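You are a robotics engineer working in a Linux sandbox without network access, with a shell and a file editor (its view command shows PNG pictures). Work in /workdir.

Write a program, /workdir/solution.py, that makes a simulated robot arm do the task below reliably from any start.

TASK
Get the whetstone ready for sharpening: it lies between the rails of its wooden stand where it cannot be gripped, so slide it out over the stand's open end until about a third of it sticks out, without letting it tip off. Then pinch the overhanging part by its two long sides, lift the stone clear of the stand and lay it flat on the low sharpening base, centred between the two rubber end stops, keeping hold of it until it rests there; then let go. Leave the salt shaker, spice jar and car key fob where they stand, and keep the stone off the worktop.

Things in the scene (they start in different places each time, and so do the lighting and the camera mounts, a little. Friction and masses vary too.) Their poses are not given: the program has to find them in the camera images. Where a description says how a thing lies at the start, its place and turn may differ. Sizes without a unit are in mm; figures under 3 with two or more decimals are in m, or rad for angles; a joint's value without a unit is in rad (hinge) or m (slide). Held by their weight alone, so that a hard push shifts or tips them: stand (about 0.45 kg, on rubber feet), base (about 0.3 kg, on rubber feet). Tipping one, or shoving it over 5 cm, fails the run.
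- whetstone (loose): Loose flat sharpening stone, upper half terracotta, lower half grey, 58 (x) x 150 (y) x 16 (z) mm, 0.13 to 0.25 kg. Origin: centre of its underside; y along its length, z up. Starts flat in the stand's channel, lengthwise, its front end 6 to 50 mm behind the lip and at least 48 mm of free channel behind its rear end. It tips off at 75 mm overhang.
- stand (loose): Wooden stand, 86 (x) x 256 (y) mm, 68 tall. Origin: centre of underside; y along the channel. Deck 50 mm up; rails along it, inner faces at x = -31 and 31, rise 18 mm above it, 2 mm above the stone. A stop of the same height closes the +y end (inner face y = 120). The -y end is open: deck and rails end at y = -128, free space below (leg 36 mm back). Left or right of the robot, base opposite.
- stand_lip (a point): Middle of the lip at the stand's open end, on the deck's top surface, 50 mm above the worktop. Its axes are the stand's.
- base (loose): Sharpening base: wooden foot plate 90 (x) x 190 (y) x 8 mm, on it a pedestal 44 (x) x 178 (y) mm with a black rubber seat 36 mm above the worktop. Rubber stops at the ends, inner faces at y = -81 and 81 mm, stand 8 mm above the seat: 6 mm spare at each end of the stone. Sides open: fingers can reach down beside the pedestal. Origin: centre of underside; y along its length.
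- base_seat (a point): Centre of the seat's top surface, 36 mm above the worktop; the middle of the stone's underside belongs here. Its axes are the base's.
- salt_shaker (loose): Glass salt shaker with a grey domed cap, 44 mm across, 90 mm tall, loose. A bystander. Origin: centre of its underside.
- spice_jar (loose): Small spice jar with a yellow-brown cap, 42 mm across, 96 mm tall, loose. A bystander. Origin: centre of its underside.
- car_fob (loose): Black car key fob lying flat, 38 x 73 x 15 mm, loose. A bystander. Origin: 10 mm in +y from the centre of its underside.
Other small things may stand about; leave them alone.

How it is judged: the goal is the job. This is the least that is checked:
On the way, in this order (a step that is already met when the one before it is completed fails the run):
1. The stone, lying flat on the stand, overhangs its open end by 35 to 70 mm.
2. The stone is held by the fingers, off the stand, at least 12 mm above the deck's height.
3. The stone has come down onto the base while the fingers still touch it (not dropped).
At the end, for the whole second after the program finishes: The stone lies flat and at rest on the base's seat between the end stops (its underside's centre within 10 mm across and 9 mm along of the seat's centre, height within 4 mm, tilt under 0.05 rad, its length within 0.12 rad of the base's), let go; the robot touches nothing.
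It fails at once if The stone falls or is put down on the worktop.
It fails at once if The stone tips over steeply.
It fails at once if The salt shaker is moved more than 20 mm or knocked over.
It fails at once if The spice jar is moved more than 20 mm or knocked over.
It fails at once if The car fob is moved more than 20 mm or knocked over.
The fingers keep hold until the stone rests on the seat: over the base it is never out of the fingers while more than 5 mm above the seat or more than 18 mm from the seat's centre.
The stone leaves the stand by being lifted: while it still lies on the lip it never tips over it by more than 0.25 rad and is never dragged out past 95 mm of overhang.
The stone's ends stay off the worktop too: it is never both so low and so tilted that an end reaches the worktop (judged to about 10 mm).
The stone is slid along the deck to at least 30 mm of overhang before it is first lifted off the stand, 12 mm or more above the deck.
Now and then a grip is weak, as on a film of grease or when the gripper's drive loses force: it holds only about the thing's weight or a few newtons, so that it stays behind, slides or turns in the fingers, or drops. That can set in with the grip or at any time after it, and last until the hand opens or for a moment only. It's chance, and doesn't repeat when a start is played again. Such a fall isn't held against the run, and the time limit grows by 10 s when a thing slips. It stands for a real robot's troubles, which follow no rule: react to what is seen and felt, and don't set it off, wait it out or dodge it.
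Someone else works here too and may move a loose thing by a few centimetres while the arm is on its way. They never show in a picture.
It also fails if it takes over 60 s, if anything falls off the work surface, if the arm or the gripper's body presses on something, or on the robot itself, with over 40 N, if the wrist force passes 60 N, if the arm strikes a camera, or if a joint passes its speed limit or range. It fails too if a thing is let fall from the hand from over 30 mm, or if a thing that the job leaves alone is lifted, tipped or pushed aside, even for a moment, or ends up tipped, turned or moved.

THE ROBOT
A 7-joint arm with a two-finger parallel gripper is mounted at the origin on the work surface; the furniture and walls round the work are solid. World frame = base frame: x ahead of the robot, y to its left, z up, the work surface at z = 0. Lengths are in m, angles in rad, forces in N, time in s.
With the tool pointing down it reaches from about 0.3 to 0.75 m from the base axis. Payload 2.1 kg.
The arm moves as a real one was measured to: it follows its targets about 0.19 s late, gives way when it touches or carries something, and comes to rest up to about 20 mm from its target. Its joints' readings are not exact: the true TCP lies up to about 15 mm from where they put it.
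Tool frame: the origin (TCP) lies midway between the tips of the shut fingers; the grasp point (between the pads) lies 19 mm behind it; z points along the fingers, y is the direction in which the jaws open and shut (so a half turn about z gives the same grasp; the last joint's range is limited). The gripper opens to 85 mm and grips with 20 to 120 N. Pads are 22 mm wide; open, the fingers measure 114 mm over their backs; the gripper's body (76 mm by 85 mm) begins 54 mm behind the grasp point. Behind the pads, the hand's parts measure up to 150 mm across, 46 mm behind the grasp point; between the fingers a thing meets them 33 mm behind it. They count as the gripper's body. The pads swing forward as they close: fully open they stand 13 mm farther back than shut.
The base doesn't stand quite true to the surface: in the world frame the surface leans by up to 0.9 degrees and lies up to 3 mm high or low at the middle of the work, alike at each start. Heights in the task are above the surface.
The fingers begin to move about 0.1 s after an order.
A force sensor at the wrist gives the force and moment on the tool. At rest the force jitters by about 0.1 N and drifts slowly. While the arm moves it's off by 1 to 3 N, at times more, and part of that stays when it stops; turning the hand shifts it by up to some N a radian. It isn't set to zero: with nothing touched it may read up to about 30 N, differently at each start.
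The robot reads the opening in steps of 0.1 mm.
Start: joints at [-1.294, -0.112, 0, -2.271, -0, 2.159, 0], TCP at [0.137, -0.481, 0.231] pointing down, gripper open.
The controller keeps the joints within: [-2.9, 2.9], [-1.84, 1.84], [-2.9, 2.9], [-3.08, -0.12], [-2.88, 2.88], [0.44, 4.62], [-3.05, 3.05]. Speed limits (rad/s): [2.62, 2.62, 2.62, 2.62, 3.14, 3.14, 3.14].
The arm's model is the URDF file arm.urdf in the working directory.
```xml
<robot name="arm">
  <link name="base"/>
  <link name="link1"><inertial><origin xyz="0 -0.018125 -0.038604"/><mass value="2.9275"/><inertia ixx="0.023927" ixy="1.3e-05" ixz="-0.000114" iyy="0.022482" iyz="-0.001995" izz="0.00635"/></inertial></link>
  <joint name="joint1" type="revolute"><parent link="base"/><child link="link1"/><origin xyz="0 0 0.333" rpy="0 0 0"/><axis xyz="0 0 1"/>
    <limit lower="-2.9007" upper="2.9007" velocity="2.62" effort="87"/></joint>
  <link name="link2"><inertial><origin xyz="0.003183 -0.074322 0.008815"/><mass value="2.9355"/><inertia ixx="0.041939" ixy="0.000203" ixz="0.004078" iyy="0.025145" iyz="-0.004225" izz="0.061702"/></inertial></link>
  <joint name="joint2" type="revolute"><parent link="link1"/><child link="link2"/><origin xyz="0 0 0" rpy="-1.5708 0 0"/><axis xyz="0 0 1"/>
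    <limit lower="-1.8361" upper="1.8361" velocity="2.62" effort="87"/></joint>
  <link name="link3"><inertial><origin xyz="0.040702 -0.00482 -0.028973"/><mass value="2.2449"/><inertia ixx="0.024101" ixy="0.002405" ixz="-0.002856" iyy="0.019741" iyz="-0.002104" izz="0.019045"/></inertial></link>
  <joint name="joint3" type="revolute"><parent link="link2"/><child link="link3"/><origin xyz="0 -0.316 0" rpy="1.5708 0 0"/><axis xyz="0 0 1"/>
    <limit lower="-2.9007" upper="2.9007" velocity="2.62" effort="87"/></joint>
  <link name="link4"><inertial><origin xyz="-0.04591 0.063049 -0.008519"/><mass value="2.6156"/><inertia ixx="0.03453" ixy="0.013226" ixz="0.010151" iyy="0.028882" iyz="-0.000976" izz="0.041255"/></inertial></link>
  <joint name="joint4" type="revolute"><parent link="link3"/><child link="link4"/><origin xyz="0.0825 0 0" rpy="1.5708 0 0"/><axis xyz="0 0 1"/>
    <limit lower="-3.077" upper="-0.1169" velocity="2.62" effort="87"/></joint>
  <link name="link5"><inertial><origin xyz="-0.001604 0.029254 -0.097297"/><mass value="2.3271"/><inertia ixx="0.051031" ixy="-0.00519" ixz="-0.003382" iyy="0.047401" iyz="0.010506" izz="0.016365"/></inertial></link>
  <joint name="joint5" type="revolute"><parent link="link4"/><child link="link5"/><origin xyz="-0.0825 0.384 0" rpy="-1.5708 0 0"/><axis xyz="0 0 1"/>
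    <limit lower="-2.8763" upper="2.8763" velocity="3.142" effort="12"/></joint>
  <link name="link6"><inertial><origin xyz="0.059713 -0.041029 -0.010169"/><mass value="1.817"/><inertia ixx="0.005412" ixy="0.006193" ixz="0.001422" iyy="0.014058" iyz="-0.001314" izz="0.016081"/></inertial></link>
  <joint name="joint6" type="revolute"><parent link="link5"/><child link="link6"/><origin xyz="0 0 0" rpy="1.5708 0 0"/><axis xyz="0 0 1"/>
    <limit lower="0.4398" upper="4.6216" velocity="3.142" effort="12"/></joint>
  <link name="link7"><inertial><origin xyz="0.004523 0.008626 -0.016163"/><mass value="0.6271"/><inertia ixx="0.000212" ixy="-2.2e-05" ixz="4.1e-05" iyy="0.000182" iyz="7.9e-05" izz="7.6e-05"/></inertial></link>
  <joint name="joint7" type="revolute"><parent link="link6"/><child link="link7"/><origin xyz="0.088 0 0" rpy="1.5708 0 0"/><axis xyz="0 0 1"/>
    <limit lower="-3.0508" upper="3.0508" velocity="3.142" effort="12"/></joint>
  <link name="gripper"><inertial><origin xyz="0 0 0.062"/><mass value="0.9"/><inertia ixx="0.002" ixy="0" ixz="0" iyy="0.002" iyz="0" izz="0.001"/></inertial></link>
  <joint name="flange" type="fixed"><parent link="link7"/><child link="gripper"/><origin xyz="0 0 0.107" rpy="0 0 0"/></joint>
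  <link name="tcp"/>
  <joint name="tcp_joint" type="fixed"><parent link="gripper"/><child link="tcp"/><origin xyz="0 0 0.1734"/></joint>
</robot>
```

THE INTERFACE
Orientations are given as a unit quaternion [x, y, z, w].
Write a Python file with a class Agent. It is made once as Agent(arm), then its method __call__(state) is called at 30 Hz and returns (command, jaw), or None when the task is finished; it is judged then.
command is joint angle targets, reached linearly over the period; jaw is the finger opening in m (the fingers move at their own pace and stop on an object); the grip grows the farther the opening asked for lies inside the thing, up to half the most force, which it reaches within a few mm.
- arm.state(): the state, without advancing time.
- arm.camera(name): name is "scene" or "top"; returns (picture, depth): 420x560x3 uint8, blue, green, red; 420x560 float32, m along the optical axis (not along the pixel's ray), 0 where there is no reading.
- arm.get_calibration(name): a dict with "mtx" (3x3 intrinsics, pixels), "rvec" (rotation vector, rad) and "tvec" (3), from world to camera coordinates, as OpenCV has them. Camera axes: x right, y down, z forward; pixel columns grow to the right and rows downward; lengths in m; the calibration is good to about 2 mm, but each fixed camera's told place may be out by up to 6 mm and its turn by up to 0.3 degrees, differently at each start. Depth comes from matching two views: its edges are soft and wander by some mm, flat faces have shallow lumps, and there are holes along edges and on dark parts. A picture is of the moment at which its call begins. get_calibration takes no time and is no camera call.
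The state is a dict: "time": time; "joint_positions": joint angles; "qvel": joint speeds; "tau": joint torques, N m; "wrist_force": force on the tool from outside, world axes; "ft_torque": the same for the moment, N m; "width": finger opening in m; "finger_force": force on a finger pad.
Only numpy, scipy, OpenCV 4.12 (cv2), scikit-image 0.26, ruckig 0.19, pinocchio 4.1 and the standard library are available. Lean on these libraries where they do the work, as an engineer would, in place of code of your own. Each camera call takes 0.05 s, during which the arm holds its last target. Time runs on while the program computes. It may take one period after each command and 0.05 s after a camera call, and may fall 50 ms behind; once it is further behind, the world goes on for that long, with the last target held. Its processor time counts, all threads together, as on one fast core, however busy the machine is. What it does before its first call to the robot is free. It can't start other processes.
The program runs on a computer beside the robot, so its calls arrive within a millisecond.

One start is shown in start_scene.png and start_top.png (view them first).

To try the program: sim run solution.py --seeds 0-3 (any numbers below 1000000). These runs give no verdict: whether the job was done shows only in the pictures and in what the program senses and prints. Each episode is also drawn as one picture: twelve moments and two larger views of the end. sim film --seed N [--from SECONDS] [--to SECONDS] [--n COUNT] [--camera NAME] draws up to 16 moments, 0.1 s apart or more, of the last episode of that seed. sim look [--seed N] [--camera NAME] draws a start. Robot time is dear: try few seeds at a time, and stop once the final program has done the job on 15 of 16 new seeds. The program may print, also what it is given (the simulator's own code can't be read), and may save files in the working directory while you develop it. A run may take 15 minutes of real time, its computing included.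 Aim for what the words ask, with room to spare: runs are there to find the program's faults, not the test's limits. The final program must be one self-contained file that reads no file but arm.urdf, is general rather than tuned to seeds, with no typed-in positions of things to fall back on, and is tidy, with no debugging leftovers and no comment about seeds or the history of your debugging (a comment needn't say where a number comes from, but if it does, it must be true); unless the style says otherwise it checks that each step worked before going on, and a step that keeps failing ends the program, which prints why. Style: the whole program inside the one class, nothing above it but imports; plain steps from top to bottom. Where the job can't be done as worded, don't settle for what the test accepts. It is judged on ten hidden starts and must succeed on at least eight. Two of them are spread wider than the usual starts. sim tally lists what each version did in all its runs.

View /workdir/start_scene.png

View /workdir/start_top.png

```bash
cd /workdir; ls -la; sim --help; sim run --help; sim look --help; sim film --help; nproc; python3 -V
```

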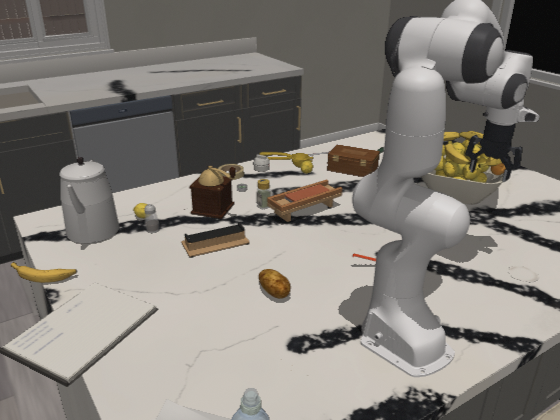

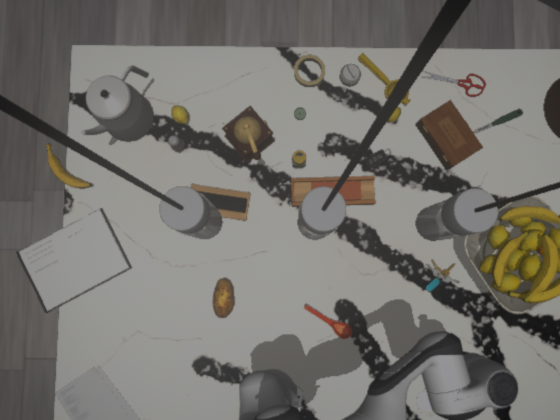

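```text
total 548
drwxr-xr-x  3 agent agent   4096 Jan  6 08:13 .
drwxr-xr-x 23 root  root    4096 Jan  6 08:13 ..
-rw-r--r--  1 agent agent   3548 Jan  1  1970 arm.urdf
drwxr-xr-x  2 agent agent   4096 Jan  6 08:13 pics
-rw-r--r--  1 agent agent 294871 Jan  1  1970 start_scene.png
-rw-r--r--  1 agent agent 249222 Jan  1  1970 start_top.png
usage: sim [-h] {run,look,film,tally} ...

positional arguments:
  {run,look,film,tally}

options:
  -h, --help            show this help message and exit
usage: sim run [-h] [--seeds SEEDS] [--film] program

positional arguments:
  program

options:
  -h, --help     show this help message and exit
  --seeds SEEDS
  --film
usage: sim look [-h] [--seed SEED] [--camera CAMERA]

options:
  -h, --help       show this help message and exit
  --seed SEED
  --camera CAMERA
usage: sim film [-h] [--seed SEED] [--from START] [--to STOP] [--n N]
                [--camera CAMERA]

options:
  -h, --help       show this help message and exit
  --seed SEED
  --from START
  --to STOP
  --n N
  --camera CAMERA
4
Python 3.13.15
```

```bash
cd /workdir; for s in 0 1 2 3 4 5; do sim look --seed $s; done; ls pics; sim tally
```

```text
picture: /workdir/pics/look_1.png
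picture: /workdir/pics/look_2.png
picture: /workdir/pics/look_3.png
picture: /workdir/pics/look_4.png
picture: /workdir/pics/look_5.png
picture: /workdir/pics/look_6.png
look_1.png
look_2.png
look_3.png
look_4.png
look_5.png
look_6.png
no runs yet
```

```bash
cd /workdir; python3 -c "
import cv2,numpy as np
ims=[cv2.imread(f'pics/look_{i}.png') for i in range(1,7)]
print([i.shape for i in ims])
cv2.imwrite('m.png',np.vstack([np.hstack(ims[i:i+2]) for i in (0,2,4)]))
"
```

View /workdir/m.png

```text
[(420, 560, 3), (420, 560, 3), (420, 560, 3), (420, 560, 3), (420, 560, 3), (420, 560, 3)]
```

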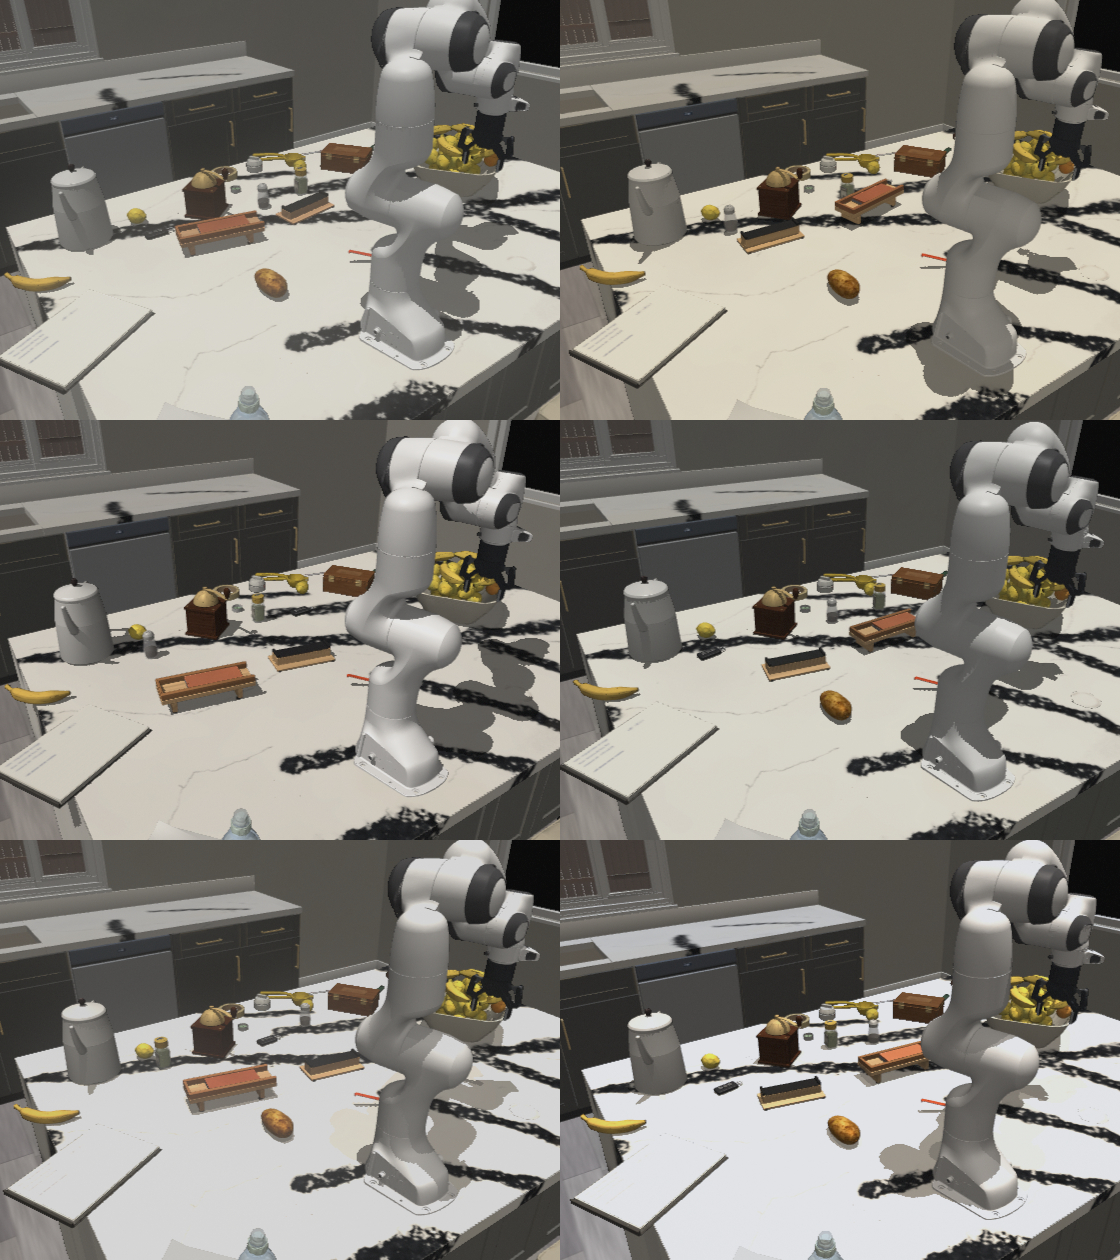

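```bash
cd /workdir; mkdir -p data; cat > grab.py <<'E'
import numpy as np, pickle, os
class Agent:
    def __init__(s, arm):
        s.arm=arm
    def __call__(s, st):
        d={'state':st}
        for c in ('scene','top'):
            d[c]=[s.arm.camera(c) for _ in range(3)]
            d[c+'_cal']=s.arm.get_calibration(c)
        n=len(os.listdir('data'))
        pickle.dump(d,open(f'data/g{n}.pkl','wb'))
        print(n,st, d['scene_cal'], d['top_cal'])
        return None
E
time sim run grab.py --seeds 0-1; ls data
for s in 0 1 2 3 4 5; do sim look --seed $s --camera top; done;  python3 -c "
import cv2,numpy as np
ims=[cv2.imread(f'pics/look_{i}.png') for i in range(7,13)]
cv2.imwrite('m.png',np.vstack([np.hstack(ims[i:i+2]) for i in (0,2,4)]))
"
```

View /workdir/m.png

```text
seed 0: ran (1.6 s)
  peaks (forces smoothed over 0.04 s; joint_speed as a share of its limit): {'wrist_N': 0.04, 'joint_speed': 0.0}
  printed:
    1 {'time': 0.0, 'joint_positions': array([-1.29400334e+00, -1.08615636e-01,  5.92705208e-06, -2.27010132e+00,
           -1.26666658e-07,  2.15930292e+00,  5.69424189e-06]), 'qvel': array([-1.11535224e-03, -2.73699322e-04, -8.22050403e-04, -7.07973195e-05,
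            7.07510749e-04,  1.46201908e-03,  1.32386076e-03]), 'tau': array([ 1.14119392e-01, -2.70748445e+01,  1.25223171e-02,  2.30007201e+01,
            6.66135564e-01,  2.43227054e+00, -2.47952920e-02]), 'wrist_force': array([ 2.98257555,  5.56919862, -9.31798961]), 'ft_torque': array([ 0.17811219, -0.00961584,  0.04844767]), 'finger_force': 0.0, 'width': 0.085386} {'mtx': array([[530.57653629,   0.        , 282.15583403],
           [  0.        , 530.57653629, 210.42760279],
           [  0.        ,   0.        ,   1.        ]]), 'rvec': array([ 1.06854973, -2.08334062,  1.22592718]), 'tvec': array([0.2514929 , 0.27112092, 1.27143191])} {'mtx': array([[545.82665261,   0.        , 288.74923964],
           [  0.        , 545.82665261, 212.77302899],
           [  0.        ,   0.        ,   1.        ]]), 'rvec': array([ 2.1637278 , -2.15822488,  0.12285855]), 'tvec': array([-0.03817206,  0.57586935,  1.62889902])}
seed 1: ran (1.6 s)
  peaks (forces smoothed over 0.04 s; joint_speed as a share of its limit): {'wrist_N': 0.04, 'joint_speed': 0.0}
  printed:
    0 {'time': 0.0, 'joint_positions': array([-1.29399961e+00, -1.08612220e-01,  7.29219636e-07, -2.27010503e+00,
            9.26205507e-07,  2.15931278e+00, -1.67272894e-06]), 'qvel': array([-0.00096467,  0.00010897,  0.00114383,  0.0008206 ,  0.00083685,
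            0.00067989,  0.00161907]), 'tau': array([ 1.15379461e-01, -2.70654684e+01,  1.70297553e-02,  2.30118813e+01,
            6.74487684e-01,  2.43587162e+00, -2.49420967e-02]), 'wrist_force': array([ 0.78422699, -5.42571849, -2.40591127]), 'ft_torque': array([ 0.0150542 , -0.01666957,  0.01728914]), 'finger_force': 0.0, 'width': 0.085386} {'mtx': array([[530.57653629,   0.        , 282.15583403],
           [  0.        , 530.57653629, 210.42760279],
           [  0.        ,   0.        ,   1.        ]]), 'rvec': array([ 1.11169112, -2.0595114 ,  1.22904148]), 'tvec': array([0.28887823, 0.28524461, 1.26461707])} {'mtx': array([[545.82665261,   0.        , 288.74923964],
           [  0.        , 545.82665261, 212.77302899],
           [  0.        ,   0.        ,   1.        ]]), 'rvec': array([ 2.15150445, -2.19332852,  0.10429291]), 'tvec': array([-0.04239255,  0.54370537,  1.63540804])}
2 run
g0.pkl
g1.pkl
picture: /workdir/pics/look_7.png
picture: /workdir/pics/look_8.png
picture: /workdir/pics/look_9.png
picture: /workdir/pics/look_10.png
picture: /workdir/pics/look_11.png
picture: /workdir/pics/look_12.png

real	0m4.762s
user	0m0.017s
sys	0m0.008s
```

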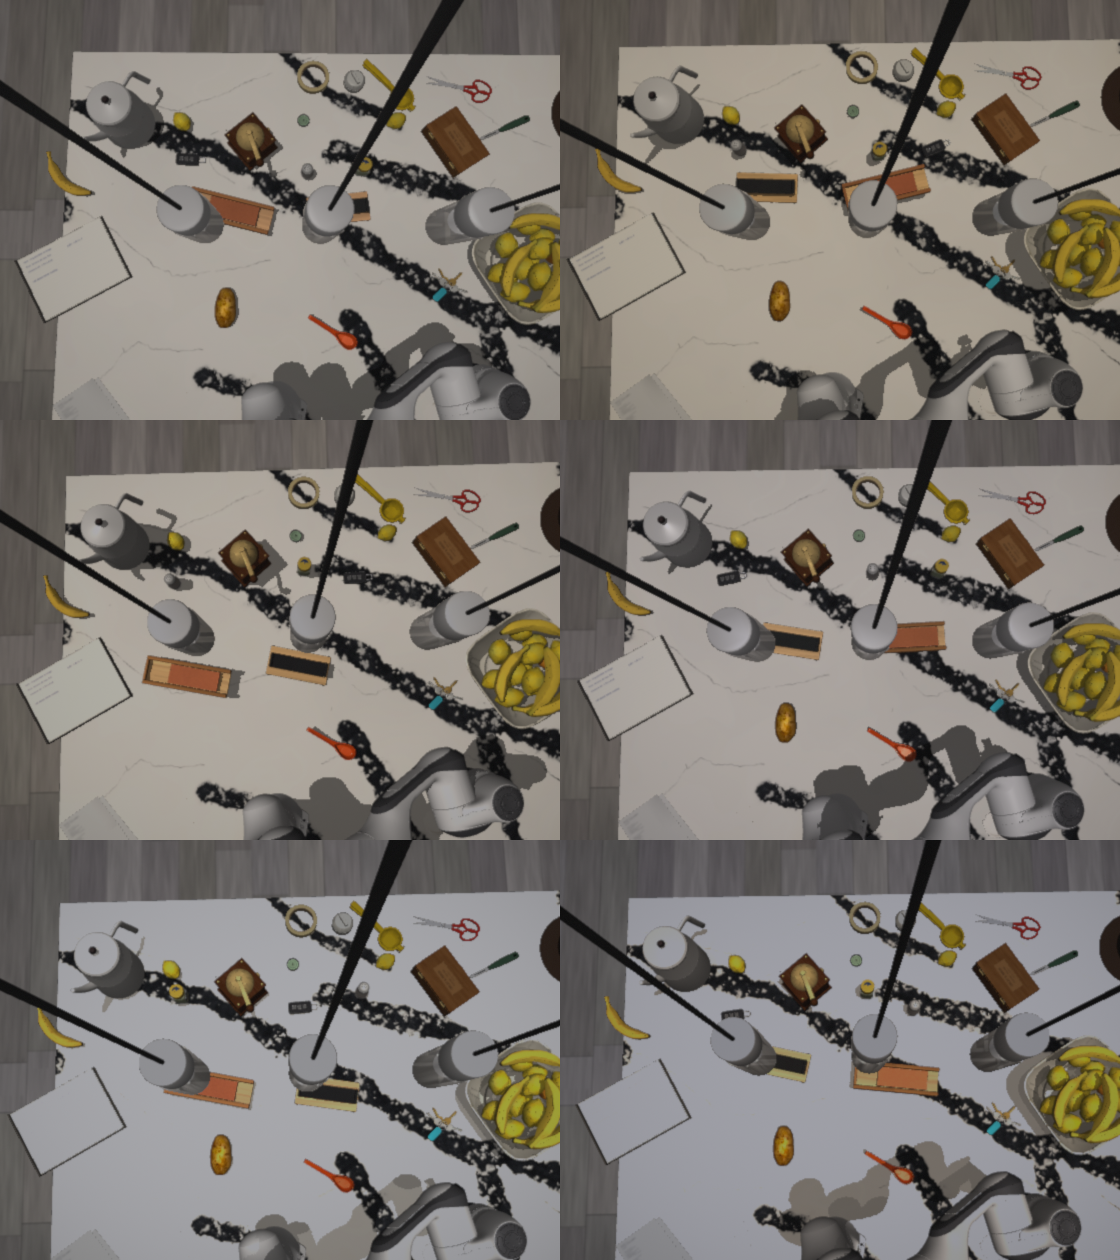

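```bash
cd /workdir; cat > util.py <<'E'
import numpy as np, cv2, pickle
def cloud(dep,cal):
    K=cal['mtx'];R=cv2.Rodrigues(np.array(cal['rvec']))[0];t=np.array(cal['tvec']).ravel()
    v,u=np.mgrid[:420,:560]
    P=np.dstack([(u-K[0,2])/K[0,0]*dep,(v-K[1,2])/K[1,1]*dep,dep])
    return (P-t)@R, -R.T@t
E
cat > a.py <<'E'
from util import *
rows=[]
for n in (1,0):
    d=pickle.load(open(f'data/g{n}.pkl','rb'))
    for c in ('scene','top'):
        im,dep=d[c][0]
        P,C=cloud(dep,d[c+'_cal']); print(c,C)
        print('temporal',np.std((d[c][0][1]-d[c][1][1])[(dep>0)&(d[c][1][1]>0)&(abs(dep-d[c][1][1])<.03)]), np.std(d[c][0][0].astype(float)-d[c][1][0]))
        z=P[...,2]
        ok=(dep>0)&(abs(z)<.015)&(P[...,0]>.2)&(P[...,0]<.8)&(abs(P[...,1])<.4)
        A=np.c_[P[ok][:,:2],np.ones(ok.sum())];co=np.linalg.lstsq(A,z[ok],rcond=None)[0];print(co,np.std(A@co-z[ok]))
        hi=(dep>0)&(z>.3)&(P[...,0]>.25)&(P[...,0]<1)&(abs(P[...,1])<.35)
        if c=='top': print('lamps',np.percentile(P[hi],[0,1,10,50,90,100],axis=0))
        zi=cv2.applyColorMap(np.clip((z+.01)/.09*255,0,255).astype(np.uint8),cv2.COLORMAP_JET); zi[dep==0]=0
        sl=(slice(160,280),slice(150,380)) if c=='scene' else (slice(140,260),slice(150,380))
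        rows.append(cv2.resize(np.hstack([im[sl],zi[sl]]),None,fx=3.5,fy=3.5,interpolation=cv2.INTER_NEAREST))
cv2.imwrite('m.png',np.vstack(rows))
E
python3 a.py
```

View /workdir/m.png

```text
scene [-0.6813855   0.75533407  0.84763115]
temporal 0.008680801 0.9037270025256041
[-0.00502822  0.00614503  0.00214137] 0.0034246669613502557
top [ 0.38437652 -0.040173    1.68435016]
temporal 0.007718288 0.6891230762003375
[-0.00446165  0.00318683  0.00781354] 0.004217334990730755
lamps [[ 0.42565153 -0.34969581  0.30011534]
 [ 0.42715559 -0.26060293  0.81317362]
 [ 0.43225687 -0.23754434  1.05578971]
 [ 0.45136089 -0.07949767  1.14833108]
 [ 0.46382187  0.06959354  1.50427088]
 [ 0.91790693  0.34910691  1.55799529]]
scene [-0.66519878  0.77370988  0.85026765]
temporal 0.008765033 1.0220990358528939
[-0.00143209  0.00652614 -0.00319997] 0.0037229979016209676
top [ 0.38412625 -0.05084826  1.67983142]
temporal 0.007488273 0.6944501062694365
[-0.0052633   0.00570752  0.00230548] 0.004660687656464291
lamps [[ 0.41978537 -0.34624224  0.30278721]
 [ 0.42070314 -0.25727709  0.70905445]
 [ 0.42597442 -0.23449949  1.04912573]
 [ 0.44432095 -0.07668339  1.1439372 ]
 [ 0.45695668  0.0732222   1.50907785]
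 [ 0.94855957  0.32842236  1.55917723]]
```

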